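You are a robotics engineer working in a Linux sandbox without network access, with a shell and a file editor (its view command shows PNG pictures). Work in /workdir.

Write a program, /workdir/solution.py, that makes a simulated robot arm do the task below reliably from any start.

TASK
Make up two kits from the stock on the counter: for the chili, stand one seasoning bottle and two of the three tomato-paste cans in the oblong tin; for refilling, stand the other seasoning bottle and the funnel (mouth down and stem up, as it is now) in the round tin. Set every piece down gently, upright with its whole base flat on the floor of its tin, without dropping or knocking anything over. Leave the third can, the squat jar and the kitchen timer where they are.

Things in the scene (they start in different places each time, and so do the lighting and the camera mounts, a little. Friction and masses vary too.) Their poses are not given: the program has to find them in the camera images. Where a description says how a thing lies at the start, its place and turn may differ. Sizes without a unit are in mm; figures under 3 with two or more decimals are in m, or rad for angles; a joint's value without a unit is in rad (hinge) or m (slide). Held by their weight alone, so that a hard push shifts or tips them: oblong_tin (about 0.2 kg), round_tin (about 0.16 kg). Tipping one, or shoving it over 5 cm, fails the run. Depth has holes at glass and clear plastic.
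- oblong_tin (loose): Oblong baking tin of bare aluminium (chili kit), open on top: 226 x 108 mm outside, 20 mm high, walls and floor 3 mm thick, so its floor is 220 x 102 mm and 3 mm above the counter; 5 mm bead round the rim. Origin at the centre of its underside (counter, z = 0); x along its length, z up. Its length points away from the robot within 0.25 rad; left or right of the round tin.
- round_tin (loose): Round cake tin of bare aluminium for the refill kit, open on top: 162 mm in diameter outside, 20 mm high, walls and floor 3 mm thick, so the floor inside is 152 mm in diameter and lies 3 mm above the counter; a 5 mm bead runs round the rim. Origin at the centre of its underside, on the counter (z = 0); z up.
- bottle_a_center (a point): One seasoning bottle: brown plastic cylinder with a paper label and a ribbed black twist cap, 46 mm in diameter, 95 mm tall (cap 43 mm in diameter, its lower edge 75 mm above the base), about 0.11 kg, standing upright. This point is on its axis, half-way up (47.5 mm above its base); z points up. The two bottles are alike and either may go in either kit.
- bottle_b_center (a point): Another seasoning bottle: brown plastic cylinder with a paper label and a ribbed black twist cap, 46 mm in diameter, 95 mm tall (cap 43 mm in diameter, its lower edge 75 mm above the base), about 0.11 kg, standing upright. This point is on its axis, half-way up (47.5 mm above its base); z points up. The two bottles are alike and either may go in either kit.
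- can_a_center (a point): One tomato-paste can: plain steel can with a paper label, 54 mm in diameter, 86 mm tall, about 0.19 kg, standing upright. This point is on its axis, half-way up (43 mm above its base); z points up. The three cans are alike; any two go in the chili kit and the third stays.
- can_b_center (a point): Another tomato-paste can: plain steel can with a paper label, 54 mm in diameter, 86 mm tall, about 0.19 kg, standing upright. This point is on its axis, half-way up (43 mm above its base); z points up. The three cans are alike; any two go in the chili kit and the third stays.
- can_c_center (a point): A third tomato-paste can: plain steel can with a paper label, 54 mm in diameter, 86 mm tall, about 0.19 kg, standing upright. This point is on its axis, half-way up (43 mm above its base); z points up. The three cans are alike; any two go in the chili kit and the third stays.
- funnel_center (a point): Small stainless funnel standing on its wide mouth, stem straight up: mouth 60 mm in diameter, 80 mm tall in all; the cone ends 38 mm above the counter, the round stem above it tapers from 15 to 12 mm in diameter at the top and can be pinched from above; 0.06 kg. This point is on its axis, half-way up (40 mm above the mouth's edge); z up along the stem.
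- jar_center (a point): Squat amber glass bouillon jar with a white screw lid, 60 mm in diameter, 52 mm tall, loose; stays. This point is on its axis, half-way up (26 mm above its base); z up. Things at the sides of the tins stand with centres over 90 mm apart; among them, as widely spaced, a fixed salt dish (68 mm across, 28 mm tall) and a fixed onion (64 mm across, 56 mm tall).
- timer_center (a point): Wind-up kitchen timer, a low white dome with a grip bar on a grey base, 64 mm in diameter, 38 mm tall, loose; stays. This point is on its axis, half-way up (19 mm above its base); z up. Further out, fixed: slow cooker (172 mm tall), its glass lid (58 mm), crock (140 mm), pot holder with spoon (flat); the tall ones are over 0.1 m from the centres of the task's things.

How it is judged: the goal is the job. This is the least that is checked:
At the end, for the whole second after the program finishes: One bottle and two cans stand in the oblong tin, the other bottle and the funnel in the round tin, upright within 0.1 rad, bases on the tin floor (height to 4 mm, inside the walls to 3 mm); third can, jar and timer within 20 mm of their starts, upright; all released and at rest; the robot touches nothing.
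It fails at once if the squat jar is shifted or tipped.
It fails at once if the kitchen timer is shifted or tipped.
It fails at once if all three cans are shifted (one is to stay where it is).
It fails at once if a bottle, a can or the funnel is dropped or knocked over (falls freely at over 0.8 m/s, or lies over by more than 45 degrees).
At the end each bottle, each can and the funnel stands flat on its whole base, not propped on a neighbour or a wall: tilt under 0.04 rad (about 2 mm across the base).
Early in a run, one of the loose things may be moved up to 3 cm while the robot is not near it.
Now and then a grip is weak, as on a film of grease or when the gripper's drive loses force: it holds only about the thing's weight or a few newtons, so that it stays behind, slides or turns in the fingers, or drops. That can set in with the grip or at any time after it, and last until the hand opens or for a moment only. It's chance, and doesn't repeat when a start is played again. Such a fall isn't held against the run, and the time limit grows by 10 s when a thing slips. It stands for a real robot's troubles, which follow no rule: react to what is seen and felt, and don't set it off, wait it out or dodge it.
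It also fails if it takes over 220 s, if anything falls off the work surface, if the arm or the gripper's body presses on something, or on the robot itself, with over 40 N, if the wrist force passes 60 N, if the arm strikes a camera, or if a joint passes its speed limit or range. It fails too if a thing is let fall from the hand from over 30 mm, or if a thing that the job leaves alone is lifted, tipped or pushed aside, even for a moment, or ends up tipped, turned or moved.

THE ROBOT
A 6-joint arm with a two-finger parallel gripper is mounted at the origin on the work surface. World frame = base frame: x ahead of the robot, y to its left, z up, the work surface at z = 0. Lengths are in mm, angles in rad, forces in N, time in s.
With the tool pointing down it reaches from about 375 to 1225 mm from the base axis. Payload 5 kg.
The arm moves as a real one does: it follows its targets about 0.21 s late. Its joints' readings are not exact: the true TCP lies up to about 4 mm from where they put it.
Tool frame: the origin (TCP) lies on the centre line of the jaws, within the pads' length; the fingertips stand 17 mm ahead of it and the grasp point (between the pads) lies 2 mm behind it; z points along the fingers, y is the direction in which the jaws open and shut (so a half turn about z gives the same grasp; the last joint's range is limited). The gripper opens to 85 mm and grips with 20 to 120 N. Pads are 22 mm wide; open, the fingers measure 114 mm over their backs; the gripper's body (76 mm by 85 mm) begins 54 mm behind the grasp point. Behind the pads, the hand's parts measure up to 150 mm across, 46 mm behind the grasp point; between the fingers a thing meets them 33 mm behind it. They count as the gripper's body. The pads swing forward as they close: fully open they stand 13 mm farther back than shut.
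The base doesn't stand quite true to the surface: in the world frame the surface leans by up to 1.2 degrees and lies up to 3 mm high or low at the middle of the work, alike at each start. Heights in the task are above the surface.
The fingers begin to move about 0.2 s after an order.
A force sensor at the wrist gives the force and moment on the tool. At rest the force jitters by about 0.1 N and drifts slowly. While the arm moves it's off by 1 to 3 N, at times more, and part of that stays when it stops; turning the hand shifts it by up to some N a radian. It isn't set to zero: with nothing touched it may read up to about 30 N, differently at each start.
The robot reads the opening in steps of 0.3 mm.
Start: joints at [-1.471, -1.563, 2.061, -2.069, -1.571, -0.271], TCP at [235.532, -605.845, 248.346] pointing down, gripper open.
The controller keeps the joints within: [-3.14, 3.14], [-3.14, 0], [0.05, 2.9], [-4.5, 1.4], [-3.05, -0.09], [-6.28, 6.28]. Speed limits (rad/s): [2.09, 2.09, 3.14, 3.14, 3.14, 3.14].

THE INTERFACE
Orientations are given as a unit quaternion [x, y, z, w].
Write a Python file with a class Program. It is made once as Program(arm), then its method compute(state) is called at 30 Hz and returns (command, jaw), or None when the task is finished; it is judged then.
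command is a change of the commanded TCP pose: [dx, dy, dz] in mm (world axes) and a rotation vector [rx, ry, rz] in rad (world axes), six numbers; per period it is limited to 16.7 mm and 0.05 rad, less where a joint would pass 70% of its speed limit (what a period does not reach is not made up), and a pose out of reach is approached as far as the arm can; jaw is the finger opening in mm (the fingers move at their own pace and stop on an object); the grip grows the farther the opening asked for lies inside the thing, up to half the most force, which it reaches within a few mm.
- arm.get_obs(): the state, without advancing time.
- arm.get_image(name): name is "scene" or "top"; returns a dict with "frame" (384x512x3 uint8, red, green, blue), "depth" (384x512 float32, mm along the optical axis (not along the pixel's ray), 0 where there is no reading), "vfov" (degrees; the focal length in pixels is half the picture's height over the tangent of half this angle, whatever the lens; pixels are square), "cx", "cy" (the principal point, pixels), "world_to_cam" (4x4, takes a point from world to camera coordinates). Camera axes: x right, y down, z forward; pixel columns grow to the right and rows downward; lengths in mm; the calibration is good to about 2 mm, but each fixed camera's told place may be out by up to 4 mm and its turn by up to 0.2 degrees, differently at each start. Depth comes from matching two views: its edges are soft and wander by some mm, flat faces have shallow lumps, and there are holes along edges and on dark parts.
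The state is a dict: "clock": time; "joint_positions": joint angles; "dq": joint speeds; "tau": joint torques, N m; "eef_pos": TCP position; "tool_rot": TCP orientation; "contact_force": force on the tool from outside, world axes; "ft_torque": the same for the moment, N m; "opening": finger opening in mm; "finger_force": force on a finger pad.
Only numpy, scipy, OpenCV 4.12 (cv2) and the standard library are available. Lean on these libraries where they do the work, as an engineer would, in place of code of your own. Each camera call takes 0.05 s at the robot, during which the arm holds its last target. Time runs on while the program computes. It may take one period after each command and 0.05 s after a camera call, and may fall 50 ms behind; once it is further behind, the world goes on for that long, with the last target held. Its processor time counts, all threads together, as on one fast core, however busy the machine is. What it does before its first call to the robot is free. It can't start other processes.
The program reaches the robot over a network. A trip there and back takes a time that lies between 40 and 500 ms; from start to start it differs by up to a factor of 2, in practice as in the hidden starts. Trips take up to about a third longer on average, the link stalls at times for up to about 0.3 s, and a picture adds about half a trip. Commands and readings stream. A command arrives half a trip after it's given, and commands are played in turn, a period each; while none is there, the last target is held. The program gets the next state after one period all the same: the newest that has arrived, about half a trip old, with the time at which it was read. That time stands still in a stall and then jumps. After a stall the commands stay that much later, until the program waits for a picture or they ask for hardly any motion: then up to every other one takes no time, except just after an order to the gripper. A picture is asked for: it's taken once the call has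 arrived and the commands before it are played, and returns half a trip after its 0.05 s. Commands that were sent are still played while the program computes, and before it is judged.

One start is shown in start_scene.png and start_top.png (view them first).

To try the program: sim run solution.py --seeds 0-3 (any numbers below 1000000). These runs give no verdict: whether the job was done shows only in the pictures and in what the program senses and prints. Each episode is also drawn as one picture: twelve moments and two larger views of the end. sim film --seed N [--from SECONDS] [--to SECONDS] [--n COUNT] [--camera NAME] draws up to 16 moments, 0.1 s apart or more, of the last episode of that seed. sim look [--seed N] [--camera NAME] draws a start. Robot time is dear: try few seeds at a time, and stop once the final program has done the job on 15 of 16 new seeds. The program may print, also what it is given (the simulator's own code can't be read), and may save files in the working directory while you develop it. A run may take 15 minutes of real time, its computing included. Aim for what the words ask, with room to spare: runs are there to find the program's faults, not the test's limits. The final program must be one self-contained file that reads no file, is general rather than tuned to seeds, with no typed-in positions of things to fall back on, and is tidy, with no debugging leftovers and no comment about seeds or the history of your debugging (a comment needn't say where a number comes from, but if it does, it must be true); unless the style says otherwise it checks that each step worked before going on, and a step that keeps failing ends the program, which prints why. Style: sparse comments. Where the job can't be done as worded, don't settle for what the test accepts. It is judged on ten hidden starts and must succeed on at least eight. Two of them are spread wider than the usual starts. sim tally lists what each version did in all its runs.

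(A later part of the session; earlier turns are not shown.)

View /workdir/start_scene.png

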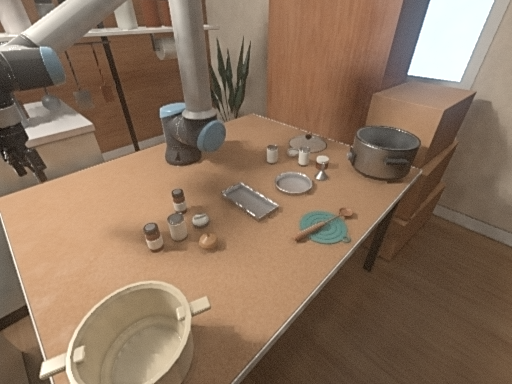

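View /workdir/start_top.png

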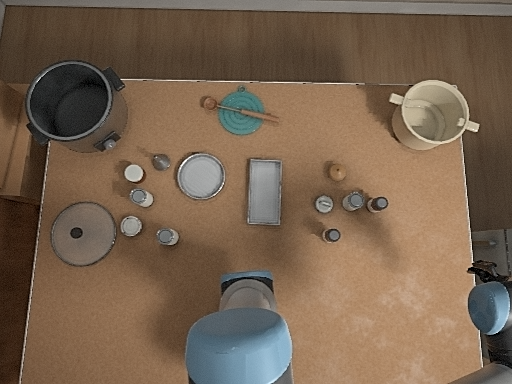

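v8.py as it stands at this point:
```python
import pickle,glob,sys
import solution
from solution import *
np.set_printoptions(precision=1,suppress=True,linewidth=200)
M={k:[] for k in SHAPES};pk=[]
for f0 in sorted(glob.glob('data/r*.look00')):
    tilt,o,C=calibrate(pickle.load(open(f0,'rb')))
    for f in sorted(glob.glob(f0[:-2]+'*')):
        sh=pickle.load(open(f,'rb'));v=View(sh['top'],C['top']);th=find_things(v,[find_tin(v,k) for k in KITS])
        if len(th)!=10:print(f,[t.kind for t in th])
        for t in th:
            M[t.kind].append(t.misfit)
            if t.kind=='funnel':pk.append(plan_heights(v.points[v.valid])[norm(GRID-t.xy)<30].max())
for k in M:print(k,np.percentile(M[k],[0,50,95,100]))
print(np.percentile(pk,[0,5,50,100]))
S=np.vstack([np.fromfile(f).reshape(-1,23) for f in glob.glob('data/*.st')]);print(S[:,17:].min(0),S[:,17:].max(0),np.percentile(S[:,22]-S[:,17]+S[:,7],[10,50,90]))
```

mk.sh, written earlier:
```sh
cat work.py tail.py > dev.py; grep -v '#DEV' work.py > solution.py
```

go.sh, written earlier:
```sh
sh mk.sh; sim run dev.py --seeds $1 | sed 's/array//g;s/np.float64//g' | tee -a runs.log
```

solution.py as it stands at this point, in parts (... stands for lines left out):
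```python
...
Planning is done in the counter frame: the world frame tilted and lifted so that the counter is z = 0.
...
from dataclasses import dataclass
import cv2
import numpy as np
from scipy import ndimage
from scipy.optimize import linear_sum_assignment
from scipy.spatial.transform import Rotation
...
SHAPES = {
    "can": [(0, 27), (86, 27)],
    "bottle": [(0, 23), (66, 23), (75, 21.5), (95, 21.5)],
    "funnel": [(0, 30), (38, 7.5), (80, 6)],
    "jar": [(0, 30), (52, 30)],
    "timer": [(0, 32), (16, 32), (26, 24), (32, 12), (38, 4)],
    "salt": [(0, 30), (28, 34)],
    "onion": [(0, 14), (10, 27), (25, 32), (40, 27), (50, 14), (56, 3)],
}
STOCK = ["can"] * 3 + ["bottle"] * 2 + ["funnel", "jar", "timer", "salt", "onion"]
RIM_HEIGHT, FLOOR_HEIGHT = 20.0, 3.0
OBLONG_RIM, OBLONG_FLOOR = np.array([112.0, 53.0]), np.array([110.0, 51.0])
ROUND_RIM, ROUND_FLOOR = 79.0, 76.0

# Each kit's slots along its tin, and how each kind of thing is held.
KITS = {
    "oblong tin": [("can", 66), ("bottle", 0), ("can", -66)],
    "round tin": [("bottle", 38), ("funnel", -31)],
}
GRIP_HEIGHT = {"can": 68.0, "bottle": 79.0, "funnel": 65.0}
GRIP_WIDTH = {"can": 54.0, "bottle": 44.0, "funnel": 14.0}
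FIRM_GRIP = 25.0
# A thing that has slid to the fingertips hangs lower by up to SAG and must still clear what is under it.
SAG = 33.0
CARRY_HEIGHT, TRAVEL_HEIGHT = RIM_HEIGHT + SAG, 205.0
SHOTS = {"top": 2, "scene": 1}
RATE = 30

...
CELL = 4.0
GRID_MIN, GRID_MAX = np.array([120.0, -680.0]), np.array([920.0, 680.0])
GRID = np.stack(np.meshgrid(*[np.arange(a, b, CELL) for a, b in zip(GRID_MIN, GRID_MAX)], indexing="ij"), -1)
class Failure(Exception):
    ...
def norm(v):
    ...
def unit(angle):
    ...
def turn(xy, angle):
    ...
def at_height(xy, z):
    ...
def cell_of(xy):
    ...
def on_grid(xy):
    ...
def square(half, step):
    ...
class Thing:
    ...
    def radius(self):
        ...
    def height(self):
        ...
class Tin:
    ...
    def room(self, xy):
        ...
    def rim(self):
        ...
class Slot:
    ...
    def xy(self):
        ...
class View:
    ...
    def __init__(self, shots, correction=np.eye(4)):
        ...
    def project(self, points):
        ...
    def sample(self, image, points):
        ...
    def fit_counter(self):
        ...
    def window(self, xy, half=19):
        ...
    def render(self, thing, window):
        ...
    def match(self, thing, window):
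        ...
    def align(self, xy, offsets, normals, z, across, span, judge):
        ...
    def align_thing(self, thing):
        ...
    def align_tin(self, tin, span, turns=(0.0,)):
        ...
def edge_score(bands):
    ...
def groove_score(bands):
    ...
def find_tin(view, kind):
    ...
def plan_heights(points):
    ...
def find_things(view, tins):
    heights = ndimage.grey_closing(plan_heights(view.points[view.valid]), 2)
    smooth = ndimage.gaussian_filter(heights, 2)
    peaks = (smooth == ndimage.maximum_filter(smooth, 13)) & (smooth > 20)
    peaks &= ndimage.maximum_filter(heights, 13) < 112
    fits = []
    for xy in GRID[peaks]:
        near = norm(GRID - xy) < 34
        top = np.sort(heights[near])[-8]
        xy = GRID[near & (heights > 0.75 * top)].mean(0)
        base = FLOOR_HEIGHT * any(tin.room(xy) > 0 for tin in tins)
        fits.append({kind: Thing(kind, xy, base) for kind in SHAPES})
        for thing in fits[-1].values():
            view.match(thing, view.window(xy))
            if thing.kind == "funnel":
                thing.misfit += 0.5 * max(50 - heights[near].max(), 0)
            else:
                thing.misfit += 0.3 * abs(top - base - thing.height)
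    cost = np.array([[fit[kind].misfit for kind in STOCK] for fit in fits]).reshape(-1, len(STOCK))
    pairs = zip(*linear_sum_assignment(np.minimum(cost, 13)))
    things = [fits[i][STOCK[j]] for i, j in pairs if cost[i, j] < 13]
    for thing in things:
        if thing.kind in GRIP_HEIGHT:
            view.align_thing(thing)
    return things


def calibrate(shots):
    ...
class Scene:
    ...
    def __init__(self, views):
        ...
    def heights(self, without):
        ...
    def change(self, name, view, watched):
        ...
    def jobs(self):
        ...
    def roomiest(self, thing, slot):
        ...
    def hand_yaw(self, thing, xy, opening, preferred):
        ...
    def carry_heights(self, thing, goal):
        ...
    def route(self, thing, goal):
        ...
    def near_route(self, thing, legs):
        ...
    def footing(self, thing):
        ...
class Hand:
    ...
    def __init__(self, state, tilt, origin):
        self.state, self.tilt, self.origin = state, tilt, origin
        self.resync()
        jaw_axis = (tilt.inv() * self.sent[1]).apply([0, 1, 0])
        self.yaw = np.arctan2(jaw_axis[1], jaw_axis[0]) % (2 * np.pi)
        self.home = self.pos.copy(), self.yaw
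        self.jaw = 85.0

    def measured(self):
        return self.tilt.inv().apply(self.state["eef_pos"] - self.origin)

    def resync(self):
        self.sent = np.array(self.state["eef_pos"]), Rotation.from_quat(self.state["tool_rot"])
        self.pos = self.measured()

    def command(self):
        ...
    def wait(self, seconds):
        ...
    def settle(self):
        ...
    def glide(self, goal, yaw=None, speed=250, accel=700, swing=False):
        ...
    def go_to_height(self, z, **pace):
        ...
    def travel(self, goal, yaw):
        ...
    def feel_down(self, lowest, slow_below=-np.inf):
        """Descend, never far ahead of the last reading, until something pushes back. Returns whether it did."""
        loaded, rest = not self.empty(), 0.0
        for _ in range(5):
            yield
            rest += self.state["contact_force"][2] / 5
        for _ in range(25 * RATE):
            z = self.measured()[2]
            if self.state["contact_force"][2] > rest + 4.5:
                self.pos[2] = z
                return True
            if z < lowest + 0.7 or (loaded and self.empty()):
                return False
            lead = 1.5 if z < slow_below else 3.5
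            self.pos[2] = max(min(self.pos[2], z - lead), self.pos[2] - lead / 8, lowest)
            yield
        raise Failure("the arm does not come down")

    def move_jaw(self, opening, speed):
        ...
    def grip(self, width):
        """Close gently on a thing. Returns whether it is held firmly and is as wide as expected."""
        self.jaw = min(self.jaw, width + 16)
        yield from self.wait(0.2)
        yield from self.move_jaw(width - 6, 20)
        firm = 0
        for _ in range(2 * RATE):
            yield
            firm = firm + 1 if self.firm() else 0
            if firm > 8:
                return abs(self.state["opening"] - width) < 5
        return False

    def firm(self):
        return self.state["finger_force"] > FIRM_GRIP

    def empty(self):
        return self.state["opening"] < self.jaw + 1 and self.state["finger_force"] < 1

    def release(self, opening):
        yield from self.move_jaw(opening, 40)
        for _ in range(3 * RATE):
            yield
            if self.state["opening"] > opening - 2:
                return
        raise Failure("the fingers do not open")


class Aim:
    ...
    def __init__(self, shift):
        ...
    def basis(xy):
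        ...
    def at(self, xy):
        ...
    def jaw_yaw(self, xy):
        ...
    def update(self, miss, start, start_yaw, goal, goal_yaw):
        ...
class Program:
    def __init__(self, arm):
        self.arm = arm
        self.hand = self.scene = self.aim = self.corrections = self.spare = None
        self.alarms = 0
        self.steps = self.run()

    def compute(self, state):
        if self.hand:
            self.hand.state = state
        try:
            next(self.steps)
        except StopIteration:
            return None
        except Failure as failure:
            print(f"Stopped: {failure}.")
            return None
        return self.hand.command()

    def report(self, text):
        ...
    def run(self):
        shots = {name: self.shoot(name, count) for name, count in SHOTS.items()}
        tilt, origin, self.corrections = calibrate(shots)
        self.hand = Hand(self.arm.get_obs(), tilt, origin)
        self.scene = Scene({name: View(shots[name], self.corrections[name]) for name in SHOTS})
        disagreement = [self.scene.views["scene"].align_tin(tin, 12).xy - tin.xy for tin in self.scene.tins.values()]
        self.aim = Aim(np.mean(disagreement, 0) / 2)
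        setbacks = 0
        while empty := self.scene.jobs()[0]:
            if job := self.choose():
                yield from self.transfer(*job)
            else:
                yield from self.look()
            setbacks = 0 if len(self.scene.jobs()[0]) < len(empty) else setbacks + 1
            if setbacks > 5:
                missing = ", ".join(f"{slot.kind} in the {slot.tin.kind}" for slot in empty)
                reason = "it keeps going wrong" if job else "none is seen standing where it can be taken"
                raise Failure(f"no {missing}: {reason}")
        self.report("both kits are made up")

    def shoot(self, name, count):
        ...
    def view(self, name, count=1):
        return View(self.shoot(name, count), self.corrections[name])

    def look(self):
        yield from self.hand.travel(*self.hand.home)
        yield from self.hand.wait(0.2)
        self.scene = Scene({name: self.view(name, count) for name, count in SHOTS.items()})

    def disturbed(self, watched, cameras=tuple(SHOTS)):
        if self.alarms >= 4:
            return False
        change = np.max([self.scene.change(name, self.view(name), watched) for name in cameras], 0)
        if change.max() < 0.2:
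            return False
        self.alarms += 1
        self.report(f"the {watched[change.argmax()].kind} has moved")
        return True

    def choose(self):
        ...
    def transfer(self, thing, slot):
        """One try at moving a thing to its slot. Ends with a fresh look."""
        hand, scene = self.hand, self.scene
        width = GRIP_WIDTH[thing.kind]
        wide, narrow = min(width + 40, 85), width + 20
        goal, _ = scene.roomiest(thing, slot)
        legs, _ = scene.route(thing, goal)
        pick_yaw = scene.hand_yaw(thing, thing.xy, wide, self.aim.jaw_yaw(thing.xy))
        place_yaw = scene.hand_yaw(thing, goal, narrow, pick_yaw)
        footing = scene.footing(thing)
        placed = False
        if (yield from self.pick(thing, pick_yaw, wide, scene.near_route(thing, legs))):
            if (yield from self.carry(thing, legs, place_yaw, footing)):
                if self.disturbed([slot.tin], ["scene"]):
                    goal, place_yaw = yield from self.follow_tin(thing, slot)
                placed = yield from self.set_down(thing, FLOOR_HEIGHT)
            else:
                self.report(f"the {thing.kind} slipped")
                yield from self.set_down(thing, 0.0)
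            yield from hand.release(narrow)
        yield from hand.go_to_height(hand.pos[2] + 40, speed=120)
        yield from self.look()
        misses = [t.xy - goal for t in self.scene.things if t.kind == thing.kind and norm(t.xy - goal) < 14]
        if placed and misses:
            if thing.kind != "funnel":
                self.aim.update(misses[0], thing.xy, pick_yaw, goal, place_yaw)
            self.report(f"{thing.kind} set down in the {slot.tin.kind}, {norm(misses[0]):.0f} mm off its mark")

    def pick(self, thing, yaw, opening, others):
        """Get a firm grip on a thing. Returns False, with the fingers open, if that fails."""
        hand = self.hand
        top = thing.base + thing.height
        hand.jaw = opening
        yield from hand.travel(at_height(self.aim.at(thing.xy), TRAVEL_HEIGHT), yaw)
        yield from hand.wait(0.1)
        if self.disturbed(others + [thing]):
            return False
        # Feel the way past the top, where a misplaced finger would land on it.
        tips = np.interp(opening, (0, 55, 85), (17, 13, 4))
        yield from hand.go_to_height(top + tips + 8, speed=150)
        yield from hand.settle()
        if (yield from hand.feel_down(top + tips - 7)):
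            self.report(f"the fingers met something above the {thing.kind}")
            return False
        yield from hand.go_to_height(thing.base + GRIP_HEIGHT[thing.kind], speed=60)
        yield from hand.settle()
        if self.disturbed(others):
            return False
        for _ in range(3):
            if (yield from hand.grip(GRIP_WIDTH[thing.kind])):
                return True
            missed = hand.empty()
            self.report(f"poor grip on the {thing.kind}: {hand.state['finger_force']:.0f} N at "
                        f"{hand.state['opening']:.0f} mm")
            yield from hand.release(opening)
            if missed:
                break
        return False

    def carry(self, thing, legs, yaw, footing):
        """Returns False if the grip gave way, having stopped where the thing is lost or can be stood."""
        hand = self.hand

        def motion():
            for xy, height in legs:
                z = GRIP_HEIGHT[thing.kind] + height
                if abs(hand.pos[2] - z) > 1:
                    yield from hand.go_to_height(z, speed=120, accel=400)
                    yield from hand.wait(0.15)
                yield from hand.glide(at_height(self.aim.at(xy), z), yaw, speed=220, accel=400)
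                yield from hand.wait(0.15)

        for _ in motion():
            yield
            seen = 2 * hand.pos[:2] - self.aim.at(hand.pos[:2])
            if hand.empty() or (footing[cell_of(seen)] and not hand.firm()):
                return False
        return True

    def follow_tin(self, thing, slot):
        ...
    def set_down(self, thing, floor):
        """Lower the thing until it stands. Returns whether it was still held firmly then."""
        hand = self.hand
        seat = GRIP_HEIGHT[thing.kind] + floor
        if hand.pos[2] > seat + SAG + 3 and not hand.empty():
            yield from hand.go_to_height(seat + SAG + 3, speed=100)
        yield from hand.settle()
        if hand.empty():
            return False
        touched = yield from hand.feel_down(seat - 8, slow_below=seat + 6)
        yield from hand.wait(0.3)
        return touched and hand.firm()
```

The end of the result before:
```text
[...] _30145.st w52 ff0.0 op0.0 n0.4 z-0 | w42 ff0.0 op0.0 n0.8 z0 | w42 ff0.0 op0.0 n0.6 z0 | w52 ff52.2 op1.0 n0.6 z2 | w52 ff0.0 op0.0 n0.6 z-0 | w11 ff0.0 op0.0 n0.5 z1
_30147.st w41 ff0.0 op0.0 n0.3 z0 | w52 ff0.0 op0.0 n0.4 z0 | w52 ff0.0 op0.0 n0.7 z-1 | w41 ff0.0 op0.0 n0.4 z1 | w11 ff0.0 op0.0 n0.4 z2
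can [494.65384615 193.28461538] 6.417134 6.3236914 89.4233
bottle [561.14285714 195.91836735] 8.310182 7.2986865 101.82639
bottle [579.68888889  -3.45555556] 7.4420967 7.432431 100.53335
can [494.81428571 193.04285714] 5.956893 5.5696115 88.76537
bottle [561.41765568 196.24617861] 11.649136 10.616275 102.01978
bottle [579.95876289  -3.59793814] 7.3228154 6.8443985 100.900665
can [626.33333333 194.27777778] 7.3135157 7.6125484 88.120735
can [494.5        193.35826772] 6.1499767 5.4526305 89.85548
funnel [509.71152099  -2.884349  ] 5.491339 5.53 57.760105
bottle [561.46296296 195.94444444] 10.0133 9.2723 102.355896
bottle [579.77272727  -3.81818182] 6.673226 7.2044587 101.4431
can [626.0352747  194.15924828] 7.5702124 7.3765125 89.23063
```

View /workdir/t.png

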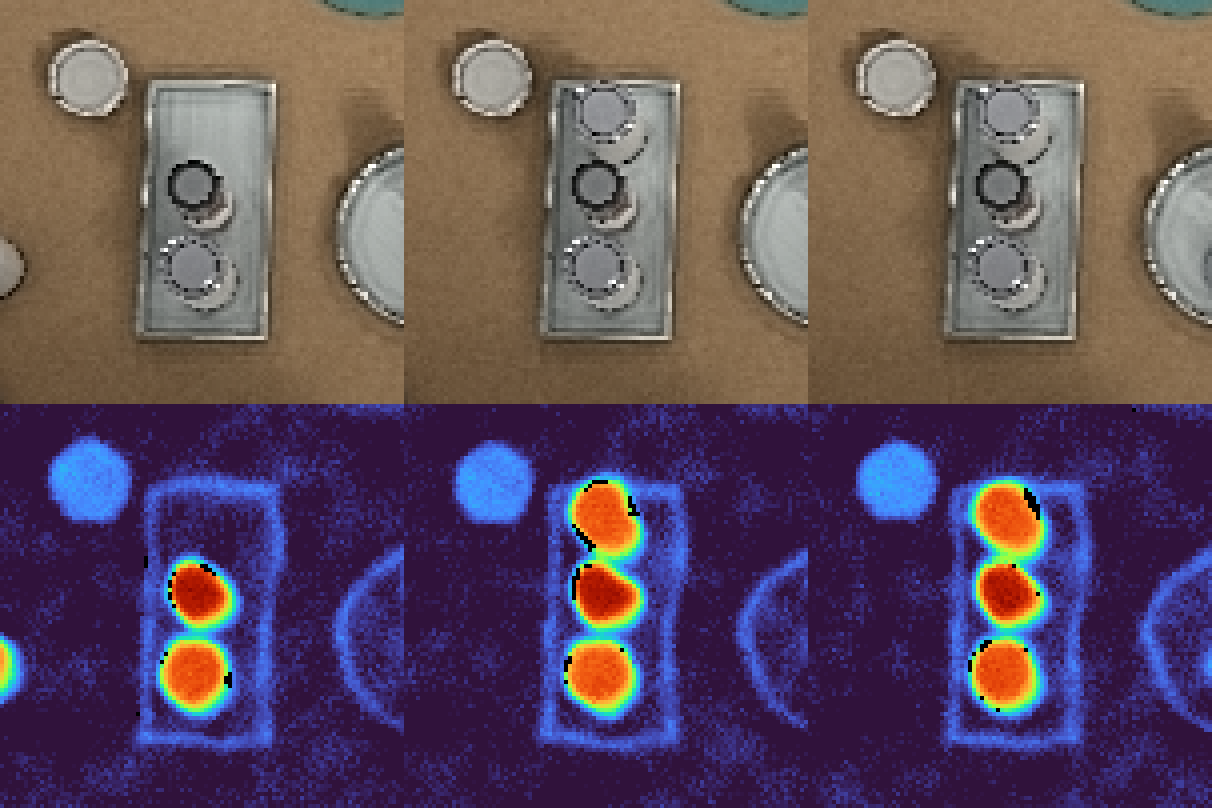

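```bash
cd /workdir; python3 - <<'E'
s=open('work.py').read()
def rep(a,b):
    global s
    assert s.count(a)==1,(a,s.count(a))
    s=s.replace(a,b)
rep('''    pairs = zip(*linear_sum_assignment(np.minimum(cost, 13)))
    things = [fits[i][STOCK[j]] for i, j in pairs if cost[i, j] < 13]
''','''    cost = np.minimum(cost - [MISFIT_LIMIT.get(kind, 13) for kind in STOCK], 0)
    things = [fits[i][STOCK[j]] for i, j in zip(*linear_sum_assignment(cost)) if cost[i, j] < 0]
''')
rep('''RIM_HEIGHT, FLOOR''','''MISFIT_LIMIT = {"can": 16, "bottle": 16, "funnel": 9.5}
RIM_HEIGHT, FLOOR''')
rep('''RATE = 30
''','''RATE = 30
EARLY = 60.0  # seconds for which things round the hand may still get moved
''')
rep('''        self.jaw = 85.0

''','''        self.jaw = 85.0
        self.grip_height, self.pinches = np.inf, []

    def sense(self, state):
        self.state = state
        if self.measured()[2] > self.grip_height + 4:
            self.pinches.append(state["finger_force"])

''')
rep('self.hand.state = state','self.hand.sense(state)')
rep('''            lead = 1.5 if z < slow_below else 3.5
''','''            lead = 1.5 if z < slow_below else 1.8 if loaded and not self.steady() else 2.4
''')
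rep('''            if firm > 8:
''','''            if firm > 8:
                self.grip_height, self.pinches = self.pos[2], []
''')
rep('''    def empty(self):''','''    def steady(self):
        """The pinch is constant on a thing in the air unless it slides."""
        return self.firm() and len(self.pinches) > 0 and np.ptp(self.pinches) < 0.7

    def empty(self):''')
rep('''    def release(self, opening):
''','''    def release(self, opening):
        self.grip_height = np.inf
''')
rep('''        if hand.pos[2] > seat + SAG + 3 and not hand.empty():
            yield from hand.go_to_height(seat + SAG + 3, speed=100)
        yield from hand.settle()
''','''        if hand.steady():
            for _ in hand.go_to_height(seat + 16, speed=70):
                yield
                if not hand.steady():
                    break
        if hand.pos[2] > seat + SAG + 3 and not hand.empty():
            yield from hand.go_to_height(seat + SAG + 3, speed=100)
        yield from hand.settle()
''')
rep("slow_below=seat + 6","slow_below=seat + 5")
rep('''                if self.disturbed([slot.tin], ["scene"]):''','''                if self.early() and self.disturbed([slot.tin], ["scene"]):''')
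rep('''        if self.disturbed(others):''','''        if self.early() and self.disturbed(others):''')
a=s.index("        # Feel the way past the top");b=s.index("        yield from hand.go_to_height(thing.base + GRIP_HEIGHT")
s=s[:a]+'''        if self.early() or self.setbacks:
            # Feel the way past the top, where a misplaced finger would land on it.
            level = thing.base + thing.height + np.interp(opening, (0, 55, 85), (17, 13, 4))
            yield from hand.go_to_height(level + 7, speed=200)
            yield from hand.settle()
            if (yield from hand.feel_down(level - 5)):
                self.report(f"the fingers met something above the {thing.kind}")
                return False
'''+s[b:]
rep("        top = thing.base + thing.height\n","")
rep("GRIP_HEIGHT[thing.kind], speed=60)","GRIP_HEIGHT[thing.kind], speed=150, accel=400)")
rep("        setbacks = 0\n","")
rep("            setbacks = 0 if len(self.scene.jobs()[0]) < len(empty) else setbacks + 1\n            if setbacks > 5:","            self.setbacks = 0 if len(self.scene.jobs()[0]) < len(empty) else self.setbacks + 1\n            if self.setbacks > 5:")
rep("self.alarms = 0","self.alarms = self.setbacks = 0")
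rep('''    def disturbed(self''','''    def early(self):
        return self.hand.state["clock"] < EARLY

    def disturbed(self''')
rep('''        yield from hand.wait(0.2)
''' if False else '''        yield from hand.wait(0.3)
        return touched and hand.firm()''','''        yield from hand.wait(0.2)
        return touched and hand.firm()''')
rep("if change.max() < 0.2:","if change.max() < 0.22:")
open('work.py','w').write(s)
E
sh mk.sh; python3 v8.py | head -12; time sh go.sh 12-15
```

```text
can [3.5 5.8 7.5 9.5]
bottle [ 3.8  6.2  8.6 11.6]
funnel [2.8 4.1 6.3 6.6]
jar [4.  5.2 6.2 7. ]
timer [2.9 4.  5.  5.4]
salt [4.4 6.2 7.1 7.7]
onion [ 3.7  7.5 10.2 11.9]
[63.3 64.6 68.2 74. ]
[-1.5 -2.1  1.8 -2.5 -1.6 -2.5] [ 0.6 -1.1  2.7 -2.  -1.6  2.5] [4.6 4.7 4.8]
seed 12: ran (192.89 s, 5.25 s of it while the program computed)
  peaks (forces smoothed over 0.04 s; joint_speed as a share of its limit): {'wrist_N': 23.51, 'joint_speed': 0.35}
  printed:
    /workdir/data/r1799219106_13448
       can [ 435.4 -155.7] [541.8 -87.1] [53] yaw 5.94 5.94 [0.5 0.2 4. ] t4 c6 c6 s6 c5 o8 b7 b6 j7 f6
       change round tin [ 0.4 57.3]
      4.9 s  the round tin has moved
       moved [] [(0.0), (22.0)] [] 10
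       can [ 435.7 -155.9] [541.8 -87.1] [53] yaw 5.94 5.94 [0.5 0.2 4. ] t5 c6 c5 s6 c5 o7 b6 b7 j6 f6
       grip 52.772 60.59696137905121 22.8917
       touch True 0.3 62.868804931640625 30.8583
       moved [('can', ([542.4, -86.8]), 127)] [(0.0), (0.0)] [([0.6, 0.3])] 10
     37.0 s  can set down in the oblong tin, 1 mm off its mark
       bottle [493.9 332.3] [606.5 -72. ] [53, 53] yaw 4.43 4.69 [0.4 0.3 3.6] t5 c6 c5 s7 o8 b6 b6 c7 j6 f6
       change can [ 2.6 10.6]
       grip 43.086 58.857801742851734 51.0083
     51.5 s  the bottle slipped
       touch True 4.4 61.54979514889419 58.1083
       moved [('jar', ([641.6, 325.7]), 5)] [(0.0), (0.0)] [] 10
       bottle [493.8 334.7] [606.5 -72. ] [53, 53] yaw 4.43 4.70 [0.4 0.3 3.6] t5 c6 c6 s6 o8 b6 b8 c8 j7 f7
       grip 43.086 59.20841260347515 77.7167
       touch True 0.6 61.429446903057396 87.4583
       moved [('bottle', ([607.1, -69.5]), 67), ('jar', ([637.3, 325.5]), 4)] [(0.0), (0.0)] [([0.6, 2.5])] 10
     92.4 s  bottle set down in the oblong tin, 3 mm off its mark
       bottle [ 487.3 -518.2] [665.5 199. ] [53, 53] yaw 4.33 4.33 [ 0.1 -1.6  3.5] t5 c6 c6 s6 o7 b6 c7 b8 j6 f7
       grip 43.086 59.61208300665021 99.675
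       touch True -0.3 61.44838803447783 111.9417
       moved [('bottle', ([665.8, 199.3]), 129)] [(0.0), (0.0)] [([0.3, 0.3])] 10
    118.0 s  bottle set down in the round tin, 0 mm off its mark
       can [ 418.7 -324.5] [672.2 -58.9] [53, 133] yaw 4.32 4.49 [ 0.  -1.7  3.4] t5 c5 c6 s6 o7 c9 b7 j7 b5 f7
       grip 52.772 60.8705073595047 125.3417
       touch True 0.2 63.39631676673889 137.7167
       moved [('can', ([671.4, -59.9]), 65)] [(0.0), (0.0)] [([-0.8, -1.1])] 10
    142.9 s  can set down in the oblong tin, 1 mm off its mark
       funnel [ 683. -173.] [597.5 199. ] [133, 53] yaw 6.00 5.21 [ 0.3 -1.3  3.2] t5 c6 s7 o7 c8 b7 j7 b7 c8 f6
       grip 12.692 28.930630706017837 151.925
    152.1 s  the funnel slipped
       touch True 0.1 25.09251834213501 154.0833
       moved [] [(0.0), (0.0)] [] 10
       funnel [ 683.8 -173.9] [597.5 199. ] [133, 53] yaw 6.00 5.21 [ 0.3 -1.3  3.2] t5 c6 s7 o8 c8 b8 j6 b6 c7 f7
       grip 12.024 58.587090857326984 172.5583
       touch True -0.2 59.1656119376421 184.3667
       moved [('funnel', ([597.5, 200.1]), 68)] [(0.0), (1.0)] [([-0. ,  1.1])] 10
    190.2 s  funnel set down in the round tin, 1 mm off its mark
    190.2 s  both kits are made up
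seed 13: ran (150.49 s, 3.82 s of it while the program computed)
  peaks (forces smoothed over 0.04 s; joint_speed as a share of its limit): {'wrist_N': 21.24, 'joint_speed': 0.36}
  printed:
    /workdir/data/r1799219106_13449
       bottle [600.7 342.1] [543.  162.5] [53] yaw 3.66 3.66 [-2.8  2.   4. ] b6 c5 j5 o9 f4 t4 s7 c5 b6 c5
       change funnel [ 5.1 59.1]
      5.9 s  the funnel has moved
       moved [('funnel', ([505.1, 373.9]), 26)] [(0.0), (0.0)] [] 10
       bottle [600.7 342.1] [543.  162.5] [53] yaw 3.66 3.66 [-2.8  2.   4. ] b7 c5 j6 o11 t3 f3 s7 c6 b6 c5
       grip 42.418 59.14952041581273 26.5833
       touch True 0.3 61.346179952379316 35.1583
       moved [('bottle', ([543.6, 163.5]), 148)] [(0.0), (0.0)] [([0.6, 1. ])] 10
     41.0 s  bottle set down in the oblong tin, 1 mm off its mark
       can [ 615.6 -257.8] [609.8 157.9] [53] yaw 5.18 5.00 [-3.3  1.7  3.8] b8 c4 j5 o9 t5 f4 s6 b5 c5 c4
       grip 52.772 61.3503098487854 54.2583
       touch True 0.6 63.25623393058777 63.8417
       moved [('onion', ([483.1, 293.8]), 5), ('can', ([608.9, 159.8]), 65)] [(0.0), (0.0)] [([-0.9,  1.9])] 10
     69.8 s  can set down in the oblong tin, 2 mm off its mark
       can [ 376.6 -272.9] [477.2 167.1] [53] yaw 4.34 4.34 [-2.7  0.2  3.9] b7 c4 j5 o9 t4 f4 s7 b7 c6 c8
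       grip 52.772 60.48464834690094 77.9667
       touch True 0.7 63.13303828239441 87.425
       moved [('can', ([477.9, 167.1]), 66)] [(0.0), (0.0)] [([ 0.7, -0. ])] 10
     93.5 s  can set down in the oblong tin, 1 mm off its mark
       bottle [372.5 400.6] [501.5 -24.5] [53, 53] yaw 5.59 5.59 [-2.9  0.1  4.1] b7 j5 c6 o9 t3 f3 s7 b7 c5 c7
       grip 42.418 58.98152229376137 103.975
       touch True 0.0 61.4458532910794 114.6083
       moved [('bottle', ([500.7, -24.3]), 193)] [(0.0), (0.0)] [([-0.8,  0.2])] 10
    120.3 s  bottle set down in the round tin, 1 mm off its mark
       funnel [505.1 374.3] [432.  -24.5] [53, 53] yaw 5.50 5.15 [-2.5 -0.1  4.1] j5 c5 o10 b6 t3 f4 s7 b8 c5 c7
       grip 11.69 59.0027907025069 130.425
       touch True -0.5 59.276718141900346 142.375
       moved [('funnel', ([430. , -27.5]), 71)] [(0.0), (0.0)] [([-2., -3.])] 10
    147.6 s  funnel set down in the round tin, 4 mm off its mark
    147.6 s  both kits are made up
seed 14: ran (130.61 s, 2.86 s of it while the program computed)
  peaks (forces smoothed over 0.04 s; joint_speed as a share of its limit): {'wrist_N': 20.98, 'joint_speed': 0.35}
  printed:
    /workdir/data/r1799219106_13452
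       bottle [348.2 274.9] [458.5 148. ] [53] yaw 3.81 3.81 [-1.2 -2.5  4. ] b6 b5 c4 f5 c5 j5 o6 t4 s7 c5
       grip 41.74999999999999 58.42517539858818 13.5917
       touch True 1.1 61.336605716496706 21.5083
       moved [('can', ([453.2, 354.5]), 16), ('bottle', ([460.1, 149.2]), 168)] [(0.0), (0.0)] [([1.6, 1.2])] 10
     27.3 s  bottle set down in the oblong tin, 2 mm off its mark
       can [453.2 354.5] [393.5 136.8] [53, 53] yaw 5.21 5.21 [-2.  -3.1  3.2] b5 c5 f4 c5 b5 j5 o8 t4 c5 s6
       grip 52.772 60.49548625946045 40.9167
       touch True 0.6 62.99234747886658 49.8
       moved [('can', ([393.4, 139.2]), 67), ('onion', ([ 545.1, -413.5]), 6)] [(0.0), (0.0)] [([-0.1,  2.4])] 10
     55.8 s  can set down in the oblong tin, 2 mm off its mark
       bottle [ 338.9 -342.4] [638.5 -22.5] [53] yaw 4.77 4.77 [-1.2 -4.5  3.4] b5 c5 c6 f4 b5 j5 o6 t4 c5 s6
       grip 42.083999999999996 58.02964408587286 66.3917
       touch True 0.5 61.30191748961806 75.2583
       moved [('onion', ([ 545.5, -417.8]), 4), ('bottle', ([636.8, -20.8]), 245)] [(0.0), (0.0)] [([-1.7,  1.7])] 10
     80.4 s  bottle set down in the round tin, 2 mm off its mark
       can [ 622.3 -302.4] [524.  162.2] [53, 53] yaw 5.10 5.10 [-1.9 -5.3  4.5] c5 c6 f4 b6 j5 o7 t4 c5 s6 b6
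       grip 52.772 61.67809724807739 88.3167
       touch True -1.0 63.1442928314209 99.0667
       moved [('can', ([523. , 161.8]), 64)] [(0.0), (0.0)] [([-1.1, -0.3])] 10
    104.9 s  can set down in the oblong tin, 1 mm off its mark
       funnel [ 435.3 -491. ] [569.5 -22.5] [53, 53] yaw 4.50 4.50 [-2.1 -5.4  5. ] c5 c6 f5 b7 c6 j5 o6 t4 s6 b6
       grip 11.69 59.050640892237425 112.2583
       touch True -1.3 59.156197886914015 122.925
       moved [('funnel', ([570. , -20.9]), 67)] [(0.0), (0.0)] [([0.5, 1.6])] 10
    128.1 s  funnel set down in the round tin, 2 mm off its mark
    128.1 s  both kits are made up
seed 15: ran (149.92 s, 4.42 s of it while the program computed)
  peaks (forces smoothed over 0.04 s; joint_speed as a share of its limit): {'wrist_N': 21.68, 'joint_speed': 0.35}
  printed:
    /workdir/data/r1799219106_13453
       bottle [ 504.4 -288.2] [493.5 -20.5] [53] yaw 5.76 5.76 [ 0.1 -1.   4. ] c4 b6 t5 c5 b5 f5 j6 o6 c5 s6
       change bottle [ 1.3 73.8]
      5.4 s  the bottle has moved
       moved [('bottle', ([ 492.8, -312.5]), 27)] [(0.0), (0.0)] [] 10
       can [444.1 341.7] [519.6 166.3] [53, 53] yaw 4.76 4.76 [ 0.1 -1.   4. ] c4 b5 t6 c5 b8 f4 j6 o5 c5 s4
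       grip 52.772 61.30336046218872 25.225
       touch True 0.7 63.03518056869507 34.7083
       moved [('can', ([520.2, 165.6]), 160)] [(0.0), (0.0)] [([ 0.5, -0.7])] 10
     40.7 s  can set down in the oblong tin, 1 mm off its mark
       bottle [ 492.6 -312. ] [585.  175.5] [53, 53] yaw 5.81 4.93 [ 0.1 -0.4  3.9] c4 b6 t4 b7 f4 c7 j7 o6 c5 s5
       grip 42.751999999999995 59.086465244181454 54.8917
       touch True -0.0 61.38075047638267 65.7333
       moved [('bottle', ([584.5, 175.7]), 65), ('salt', ([618.9, 385.7]), 4)] [(0.0), (0.0)] [([-0.5,  0.2])] 10
     71.6 s  bottle set down in the oblong tin, 1 mm off its mark
       can [ 605.1 -144.5] [650.4 184.7] [53, 53] yaw 3.40 4.45 [ 0.2 -0.6  4.1] c5 b7 t5 f4 c6 j5 b6 o5 c6 s6
       grip 52.772 61.39232397079468 80.4417
       touch True -0.0 63.66485953330994 90.25
       moved [('can', ([651.3, 185.9]), 68)] [(1.0), (0.0)] [([0.9, 1.2])] 10
     96.2 s  can set down in the oblong tin, 2 mm off its mark
       bottle [ 390.6 -447.6] [493.5 -20.5] [53, 53] yaw 3.75 3.75 [-0.2 -1.   3.9] c4 b7 t4 f4 c7 j6 b7 o6 s5 c7
       grip 42.751999999999995 58.986798115074635 103.9917
       touch True -0.3 61.353142241423484 114.5417
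       moved [('bottle', ([495.5, -19.3]), 187)] [(0.0), (0.0)] [([2. , 1.2])] 10
    119.7 s  bottle set down in the round tin, 2 mm off its mark
       funnel [511.1 421.5] [425.5 -20. ] [53, 53] yaw 5.71 5.18 [-1.1 -1.1  3.8] c4 t6 b8 f5 c8 j6 b9 o5 s6 c8
       grip 11.69 59.048453997820616 130.7667
       touch True 0.1 59.151323810219765 141.6167
       moved [('funnel', ([425.6, -19.7]), 70)] [(0.0), (0.0)] [([0.1, 0.3])] 10
    146.9 s  funnel set down in the round tin, 0 mm off its mark
    146.9 s  both kits are made up
seed 12 drawn, picture: /workdir/pics/film_24_12.png
seed 13 drawn, picture: /workdir/pics/film_24_13.png
seed 14 drawn, picture: /workdir/pics/film_24_14.png
seed 15 drawn, picture: /workdir/pics/film_24_15.png
4 run

real	4m11.727s
user	0m0.054s
sys	0m0.019s
```

```bash
cd /workdir; python3 - <<'E'
s=open('work.py').read()
def rep(a,b):
    global s
    assert s.count(a)==1,(a,s.count(a))
    s=s.replace(a,b)
rep("FIRM_GRIP = 25.0","FIRM_GRIP = 45.0")
a=s.index("        placed = False\n");b=s.index("        yield from hand.go_to_height(hand.pos[2] + 40")
s=s[:a]+'''        placed = False
        in_reach = yield from self.approach(thing, pick_yaw, wide, scene.near_route(thing, legs))
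        for _ in range(4):
            if not in_reach:
                break
            yield from hand.go_to_height(thing.base + GRIP_HEIGHT[thing.kind], speed=60)
            if not (yield from hand.grip(width)):
                self.report(f"poor grip on the {thing.kind}: {hand.state['finger_force']:.0f} N at "
                            f"{hand.state['opening']:.0f} mm")
                in_reach = not hand.empty()
            elif (yield from self.carry(thing, legs, place_yaw, footing)):
                if self.early() and self.disturbed([slot.tin], ["scene"]):
                    goal, place_yaw = yield from self.follow_tin(thing, slot)
                placed = yield from self.set_down(thing, FLOOR_HEIGHT)
                in_reach = False
            else:
                self.report(f"the {thing.kind} slipped")
                stood = yield from self.set_down(thing, 0.0)
                in_reach = stood and norm(hand.pos[:2] - self.aim.at(thing.xy)) < 1
            yield from hand.release(narrow)
'''+s[b:]
rep('''    def pick(self, thing, yaw, opening, others):
        """Get a firm grip on a thing. Returns False, with the fingers open, if that fails."""''','''    def approach(self, thing, yaw, opening, others):
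        """Bring the open fingers round a thing. Returns False if it or the others are not where they were seen."""''')
a=s.index("        if self.early() and self.disturbed(others):");b=s.index("    def carry(self")
s=s[:a]+'''        return not (self.early() and self.disturbed(others))

'''+s[b:]
rep('''Returns whether it was still held firmly then."""''','''Returns whether it was felt to touch down between the fingers."""''')
rep("return touched and hand.firm()","return touched and not hand.empty()")
rep('''            if thing.kind != "funnel":
                self.aim''','''            if thing.kind != "funnel" and steady:
                self.aim''')
rep('''                placed = yield from self.set_down(thing, FLOOR_HEIGHT)
''','''                steady = hand.steady()
                placed = yield from self.set_down(thing, FLOOR_HEIGHT)
''')
rep("        placed = False\n","        placed = steady = False\n")
open('work.py','w').write(s)
E
sh mk.sh; awk 'length>120' solution.py; sed -n '1,60p;/^class Hand/,$p' solution.py
```

```text
"""Make up two kits of kitchen stock in two tins.

Planning is done in the counter frame: the world frame tilted and lifted so that the counter is z = 0.
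"""
from dataclasses import dataclass

import cv2
import numpy as np
from scipy import ndimage
from scipy.optimize import linear_sum_assignment
from scipy.spatial.transform import Rotation

# Outlines as (height, radius) pairs.
SHAPES = {
    "can": [(0, 27), (86, 27)],
    "bottle": [(0, 23), (66, 23), (75, 21.5), (95, 21.5)],
    "funnel": [(0, 30), (38, 7.5), (80, 6)],
    "jar": [(0, 30), (52, 30)],
    "timer": [(0, 32), (16, 32), (26, 24), (32, 12), (38, 4)],
    "salt": [(0, 30), (28, 34)],
    "onion": [(0, 14), (10, 27), (25, 32), (40, 27), (50, 14), (56, 3)],
}
STOCK = ["can"] * 3 + ["bottle"] * 2 + ["funnel", "jar", "timer", "salt", "onion"]
MISFIT_LIMIT = {"can": 16, "bottle": 16, "funnel": 9.5}
RIM_HEIGHT, FLOOR_HEIGHT = 20.0, 3.0
OBLONG_RIM, OBLONG_FLOOR = np.array([112.0, 53.0]), np.array([110.0, 51.0])
ROUND_RIM, ROUND_FLOOR = 79.0, 76.0

# Each kit's slots along its tin, and how each kind of thing is held.
KITS = {
    "oblong tin": [("can", 66), ("bottle", 0), ("can", -66)],
    "round tin": [("bottle", 38), ("funnel", -31)],
}
GRIP_HEIGHT = {"can": 68.0, "bottle": 79.0, "funnel": 65.0}
GRIP_WIDTH = {"can": 54.0, "bottle": 44.0, "funnel": 14.0}
FIRM_GRIP = 45.0
# A thing that has slid to the fingertips hangs lower by up to SAG and must still clear what is under it.
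SAG = 33.0
CARRY_HEIGHT, TRAVEL_HEIGHT = RIM_HEIGHT + SAG, 205.0
SHOTS = {"top": 2, "scene": 1}
RATE = 30
EARLY = 60.0  # seconds for which things round the hand may still get moved

# Plan-view grid over the counter in front of the arm.
CELL = 4.0
GRID_MIN, GRID_MAX = np.array([120.0, -680.0]), np.array([920.0, 680.0])
GRID = np.stack(np.meshgrid(*[np.arange(a, b, CELL) for a, b in zip(GRID_MIN, GRID_MAX)], indexing="ij"), -1)


class Failure(Exception):
    pass


def norm(v):
    return np.linalg.norm(v, axis=-1)


def unit(angle):
    return np.stack([np.cos(angle), np.sin(angle)], -1)

class Hand:
    """Moves the tool in the counter frame. Each motion is a generator that yields once a period."""

    def __init__(self, state, tilt, origin):
        self.state, self.tilt, self.origin = state, tilt, origin
        self.resync()
        jaw_axis = (tilt.inv() * self.sent[1]).apply([0, 1, 0])
        self.yaw = np.arctan2(jaw_axis[1], jaw_axis[0]) % (2 * np.pi)
        self.home = self.pos.copy(), self.yaw
        self.jaw = 85.0
        self.grip_height, self.pinches = np.inf, []

    def sense(self, state):
        self.state = state
        if self.measured()[2] > self.grip_height + 4:
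            self.pinches.append(state["finger_force"])

    def measured(self):
        return self.tilt.inv().apply(self.state["eef_pos"] - self.origin)

    def resync(self):
        self.sent = np.array(self.state["eef_pos"]), Rotation.from_quat(self.state["tool_rot"])
        self.pos = self.measured()

    def command(self):
        pos = self.tilt.apply(self.pos) + self.origin
        rot = self.tilt * Rotation.from_euler("xz", [np.pi, self.yaw + np.pi / 2])
        step = np.r_[pos - self.sent[0], (rot * self.sent[1].inv()).as_rotvec()]
        self.sent = pos, rot
        return step, self.jaw

    def wait(self, seconds):
        for _ in range(round(seconds * RATE)):
            yield

    def settle(self):
        goal = self.pos.copy()
        for _ in range(3):
            for _ in range(2 * RATE):
                yield
                if norm(self.measured() - goal) < 1.5 and abs(self.state["dq"]).max() < 0.015:
                    return
            self.resync()
            yield from self.glide(goal, speed=50)
        raise Failure(f"the arm does not reach {goal.round()}")

    def glide(self, goal, yaw=None, speed=250, accel=700, swing=False):
        """Move in a straight line, or on an arc round the base if swing is set."""
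        start, first_yaw = self.pos.copy(), self.yaw
        yaw = first_yaw if yaw is None else yaw
        radii = norm(start[:2]), norm(goal[:2])
        angles = np.arctan2(start[1], start[0]), np.arctan2(goal[1], goal[0])
        sweep = abs(angles[1] - angles[0])
        length = norm([sweep * max(radii), radii[1] - radii[0], goal[2] - start[2]]) if swing else norm(goal - start)
        seconds = max(1.5 * length / speed, np.sqrt(6 * length / accel), 1.3 * abs(yaw - first_yaw), 1.4 * sweep,
                      0.9 * abs(yaw - first_yaw - angles[1] + angles[0]), 0.1)
        for t in np.linspace(0, 1, int(seconds * RATE) + 2)[1:]:
            s = t * t * (3 - 2 * t)
            self.pos, self.yaw = start + s * (goal - start), first_yaw + s * (yaw - first_yaw)
            if swing:
                self.pos[:2] = np.interp(s, (0, 1), radii) * unit(np.interp(s, (0, 1), angles))
            yield

    def go_to_height(self, z, **pace):
        yield from self.glide(at_height(self.pos[:2], z), **pace)

    def travel(self, goal, yaw):
        if self.pos[2] < TRAVEL_HEIGHT - 1:
            yield from self.go_to_height(TRAVEL_HEIGHT, speed=300, accel=1000)
        yield from self.glide(goal, yaw, speed=490, accel=1200, swing=True)

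    def feel_down(self, lowest, slow_below=-np.inf):
        """Descend, never far ahead of the last reading, until something pushes back. Returns whether it did."""
        loaded, rest = not self.empty(), 0.0
        for _ in range(5):
            yield
            rest += self.state["contact_force"][2] / 5
        for _ in range(25 * RATE):
            z = self.measured()[2]
            if self.state["contact_force"][2] > rest + 4.5:
                self.pos[2] = z
                return True
            if z < lowest + 0.7 or (loaded and self.empty()):
                return False
            lead = 1.5 if z < slow_below else 1.8 if loaded and not self.steady() else 2.4
            self.pos[2] = max(min(self.pos[2], z - lead), self.pos[2] - lead / 8, lowest)
            yield
        raise Failure("the arm does not come down")

    def move_jaw(self, opening, speed):
        for jaw in np.linspace(self.jaw, opening, int(abs(opening - self.jaw) / speed * RATE) + 2):
            self.jaw = jaw
            yield

    def grip(self, width):
        """Close gently on a thing. Returns whether it is held firmly and is as wide as expected."""
        self.jaw = min(self.jaw, width + 16)
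        yield from self.wait(0.2)
        yield from self.move_jaw(width - 6, 20)
        firm = 0
        for _ in range(2 * RATE):
            yield
            firm = firm + 1 if self.firm() else 0
            if firm > 8:
                self.grip_height, self.pinches = self.pos[2], []
                return abs(self.state["opening"] - width) < 5
        return False

    def firm(self):
        return self.state["finger_force"] > FIRM_GRIP

    def steady(self):
        """The pinch is constant on a thing in the air unless it slides."""
        return self.firm() and len(self.pinches) > 0 and np.ptp(self.pinches) < 0.7

    def empty(self):
        return self.state["opening"] < self.jaw + 1 and self.state["finger_force"] < 1

    def release(self, opening):
        self.grip_height = np.inf
        yield from self.move_jaw(opening, 40)
        for _ in range(3 * RATE):
            yield
            if self.state["opening"] > opening - 2:
                return
        raise Failure("the fingers do not open")


class Aim:
    """A Kalman filter for the step from a seen position to the commanded one: x, y and along the arm's reach."""

    def __init__(self, shift):
        # In trial grasps the hand fell short of what the cameras saw by 4 to 5 mm on average.
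        self.estimate, self.covariance = np.r_[shift, 4.0], np.diag([6.0, 6.0, 8.0])

    @staticmethod
    def basis(xy):
        return np.c_[np.eye(2), xy / norm(xy)]

    def at(self, xy):
        return xy + self.basis(xy) @ self.estimate

    def jaw_yaw(self, xy):
        """The least certain direction, as the jaws centre a thing along theirs."""
        x, y = np.linalg.eigh(self.basis(xy) @ self.covariance @ self.basis(xy).T)[1][:, -1]
        return np.pi + np.arctan2(y, x) % np.pi

    def update(self, miss, start, start_yaw, goal, goal_yaw):
        """Learn from how far a thing stands from its goal. Its offset across the pads was carried along."""
        carried = np.outer(unit(goal_yaw + np.pi / 2), unit(start_yaw + np.pi / 2))
        model = self.basis(goal) - carried @ self.basis(start)
        gain = self.covariance @ model.T @ np.linalg.inv(model @ self.covariance @ model.T + 2 * np.eye(2))
        self.estimate = self.estimate - gain @ miss
        self.covariance = (np.eye(3) - gain @ model) @ self.covariance


class Program:
    def __init__(self, arm):
        self.arm = arm
        self.hand = self.scene = self.aim = self.corrections = self.spare = None
        self.alarms = self.setbacks = 0
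        self.steps = self.run()

    def compute(self, state):
        if self.hand:
            self.hand.sense(state)
        try:
            next(self.steps)
        except StopIteration:
            return None
        except Failure as failure:
            print(f"Stopped: {failure}.")
            return None
        return self.hand.command()

    def report(self, text):
        print(f"{self.hand.state['clock']:5.1f} s  {text}")

    def run(self):
        shots = {name: self.shoot(name, count) for name, count in SHOTS.items()}
        tilt, origin, self.corrections = calibrate(shots)
        self.hand = Hand(self.arm.get_obs(), tilt, origin)
        self.scene = Scene({name: View(shots[name], self.corrections[name]) for name in SHOTS})
        disagreement = [self.scene.views["scene"].align_tin(tin, 12).xy - tin.xy for tin in self.scene.tins.values()]
        self.aim = Aim(np.mean(disagreement, 0) / 2)
        while empty := self.scene.jobs()[0]:
            if job := self.choose():
                yield from self.transfer(*job)
            else:
                yield from self.look()
            self.setbacks = 0 if len(self.scene.jobs()[0]) < len(empty) else self.setbacks + 1
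            if self.setbacks > 5:
                missing = ", ".join(f"{slot.kind} in the {slot.tin.kind}" for slot in empty)
                reason = "it keeps going wrong" if job else "none is seen standing where it can be taken"
                raise Failure(f"no {missing}: {reason}")
        self.report("both kits are made up")

    def shoot(self, name, count):
        return [self.arm.get_image(name) for _ in range(count)]

    def view(self, name, count=1):
        return View(self.shoot(name, count), self.corrections[name])

    def look(self):
        yield from self.hand.travel(*self.hand.home)
        yield from self.hand.wait(0.2)
        self.scene = Scene({name: self.view(name, count) for name, count in SHOTS.items()})

    def early(self):
        return self.hand.state["clock"] < EARLY

    def disturbed(self, watched, cameras=tuple(SHOTS)):
        if self.alarms >= 4:
            return False
        change = np.max([self.scene.change(name, self.view(name), watched) for name in cameras], 0)
        if change.max() < 0.22:
            return False
        self.alarms += 1
        self.report(f"the {watched[change.argmax()].kind} has moved")
        return True

    def choose(self):
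        """The next thing to move and its slot, or None."""
        scene = self.scene
        empty, loose = scene.jobs()
        cans = [t for t in loose if t.kind == "can"]
        if self.spare is None and len(cans) > sum(slot.kind == "can" for slot in empty):
            self.spare = max(cans, key=lambda t: scene.route(t, scene.tins["oblong tin"].xy)[1]).xy
        spare = [t for t in cans if self.spare is not None and norm(t.xy - self.spare) < 45]
        loose = [t for t in loose if t.kind in GRIP_HEIGHT and t not in spare]
        cost = np.full((len(loose), len(empty)), 1e6)
        for i, j in np.ndindex(cost.shape):
            if loose[i].kind == empty[j].kind:
                goal, gap = scene.roomiest(loose[i], empty[j])
                if gap > 5:
                    cost[i, j] = scene.route(loose[i], goal)[1]
        pairs = [pair for pair in zip(*linear_sum_assignment(cost)) if cost[pair] < 1e6]
        if not pairs:
            return None
        # The funnel's thin stem waits until the aim is at its best, the last can for the bottle between the cans.
        left = [slot.kind for slot in empty if slot.tin.kind == "oblong tin"]
        waits = {"funnel": True, "can": left.count("can") == 1 and "bottle" in left}
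        i, j = min(pairs, key=lambda pair: (waits.get(loose[pair[0]].kind, False), cost[pair]))
        return loose[i], empty[j]

    def transfer(self, thing, slot):
        """One try at moving a thing to its slot. Ends with a fresh look."""
        hand, scene = self.hand, self.scene
        width = GRIP_WIDTH[thing.kind]
        wide, narrow = min(width + 40, 85), width + 20
        goal, _ = scene.roomiest(thing, slot)
        legs, _ = scene.route(thing, goal)
        pick_yaw = scene.hand_yaw(thing, thing.xy, wide, self.aim.jaw_yaw(thing.xy))
        place_yaw = scene.hand_yaw(thing, goal, narrow, pick_yaw)
        footing = scene.footing(thing)
        placed = steady = False
        in_reach = yield from self.approach(thing, pick_yaw, wide, scene.near_route(thing, legs))
        for _ in range(4):
            if not in_reach:
                break
            yield from hand.go_to_height(thing.base + GRIP_HEIGHT[thing.kind], speed=60)
            if not (yield from hand.grip(width)):
                self.report(f"poor grip on the {thing.kind}: {hand.state['finger_force']:.0f} N at "
                            f"{hand.state['opening']:.0f} mm")
                in_reach = not hand.empty()
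            elif (yield from self.carry(thing, legs, place_yaw, footing)):
                if self.early() and self.disturbed([slot.tin], ["scene"]):
                    goal, place_yaw = yield from self.follow_tin(thing, slot)
                steady = hand.steady()
                placed = yield from self.set_down(thing, FLOOR_HEIGHT)
                in_reach = False
            else:
                self.report(f"the {thing.kind} slipped")
                stood = yield from self.set_down(thing, 0.0)
                in_reach = stood and norm(hand.pos[:2] - self.aim.at(thing.xy)) < 1
            yield from hand.release(narrow)
        yield from hand.go_to_height(hand.pos[2] + 40, speed=120)
        yield from self.look()
        misses = [t.xy - goal for t in self.scene.things if t.kind == thing.kind and norm(t.xy - goal) < 14]
        if placed and misses:
            if thing.kind != "funnel" and steady:
                self.aim.update(misses[0], thing.xy, pick_yaw, goal, place_yaw)
            self.report(f"{thing.kind} set down in the {slot.tin.kind}, {norm(misses[0]):.0f} mm off its mark")

    def approach(self, thing, yaw, opening, others):
        """Bring the open fingers round a thing. Returns False if it or the others are not where they were seen."""
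        hand = self.hand
        hand.jaw = opening
        yield from hand.travel(at_height(self.aim.at(thing.xy), TRAVEL_HEIGHT), yaw)
        yield from hand.wait(0.1)
        if self.disturbed(others + [thing]):
            return False
        if self.early() or self.setbacks:
            # Feel the way past the top, where a misplaced finger would land on it.
            level = thing.base + thing.height + np.interp(opening, (0, 55, 85), (17, 13, 4))
            yield from hand.go_to_height(level + 7, speed=200)
            yield from hand.settle()
            if (yield from hand.feel_down(level - 5)):
                self.report(f"the fingers met something above the {thing.kind}")
                return False
        yield from hand.go_to_height(thing.base + GRIP_HEIGHT[thing.kind], speed=150, accel=400)
        yield from hand.settle()
        return not (self.early() and self.disturbed(others))

    def carry(self, thing, legs, yaw, footing):
        """Returns False if the grip gave way, having stopped where the thing is lost or can be stood."""
        hand = self.hand

        def motion():
            for xy, height in legs:
                z = GRIP_HEIGHT[thing.kind] + height
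                if abs(hand.pos[2] - z) > 1:
                    yield from hand.go_to_height(z, speed=120, accel=400)
                    yield from hand.wait(0.15)
                yield from hand.glide(at_height(self.aim.at(xy), z), yaw, speed=220, accel=400)
                yield from hand.wait(0.15)

        for _ in motion():
            yield
            seen = 2 * hand.pos[:2] - self.aim.at(hand.pos[:2])
            if hand.empty() or (footing[cell_of(seen)] and not hand.firm()):
                return False
        return True

    def follow_tin(self, thing, slot):
        """Look again with the thing in hand and come back over its slot. Returns the new goal and yaw."""
        yield from self.look()
        goal, _ = self.scene.roomiest(thing, Slot(self.scene.tins[slot.tin.kind], slot.kind, slot.offset))
        yaw = self.scene.hand_yaw(thing, goal, GRIP_WIDTH[thing.kind] + 20, 1.5 * np.pi)
        yield from self.hand.travel(at_height(self.aim.at(goal), TRAVEL_HEIGHT), yaw)
        return goal, yaw

    def set_down(self, thing, floor):
        """Lower the thing until it stands. Returns whether it was felt to touch down between the fingers."""
        hand = self.hand
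        seat = GRIP_HEIGHT[thing.kind] + floor
        if hand.steady():
            for _ in hand.go_to_height(seat + 16, speed=70):
                yield
                if not hand.steady():
                    break
        if hand.pos[2] > seat + SAG + 3 and not hand.empty():
            yield from hand.go_to_height(seat + SAG + 3, speed=100)
        yield from hand.settle()
        if hand.empty():
            return False
        touched = yield from hand.feel_down(seat - 8, slow_below=seat + 5)
        yield from hand.wait(0.2)
        return touched and not hand.empty()
```

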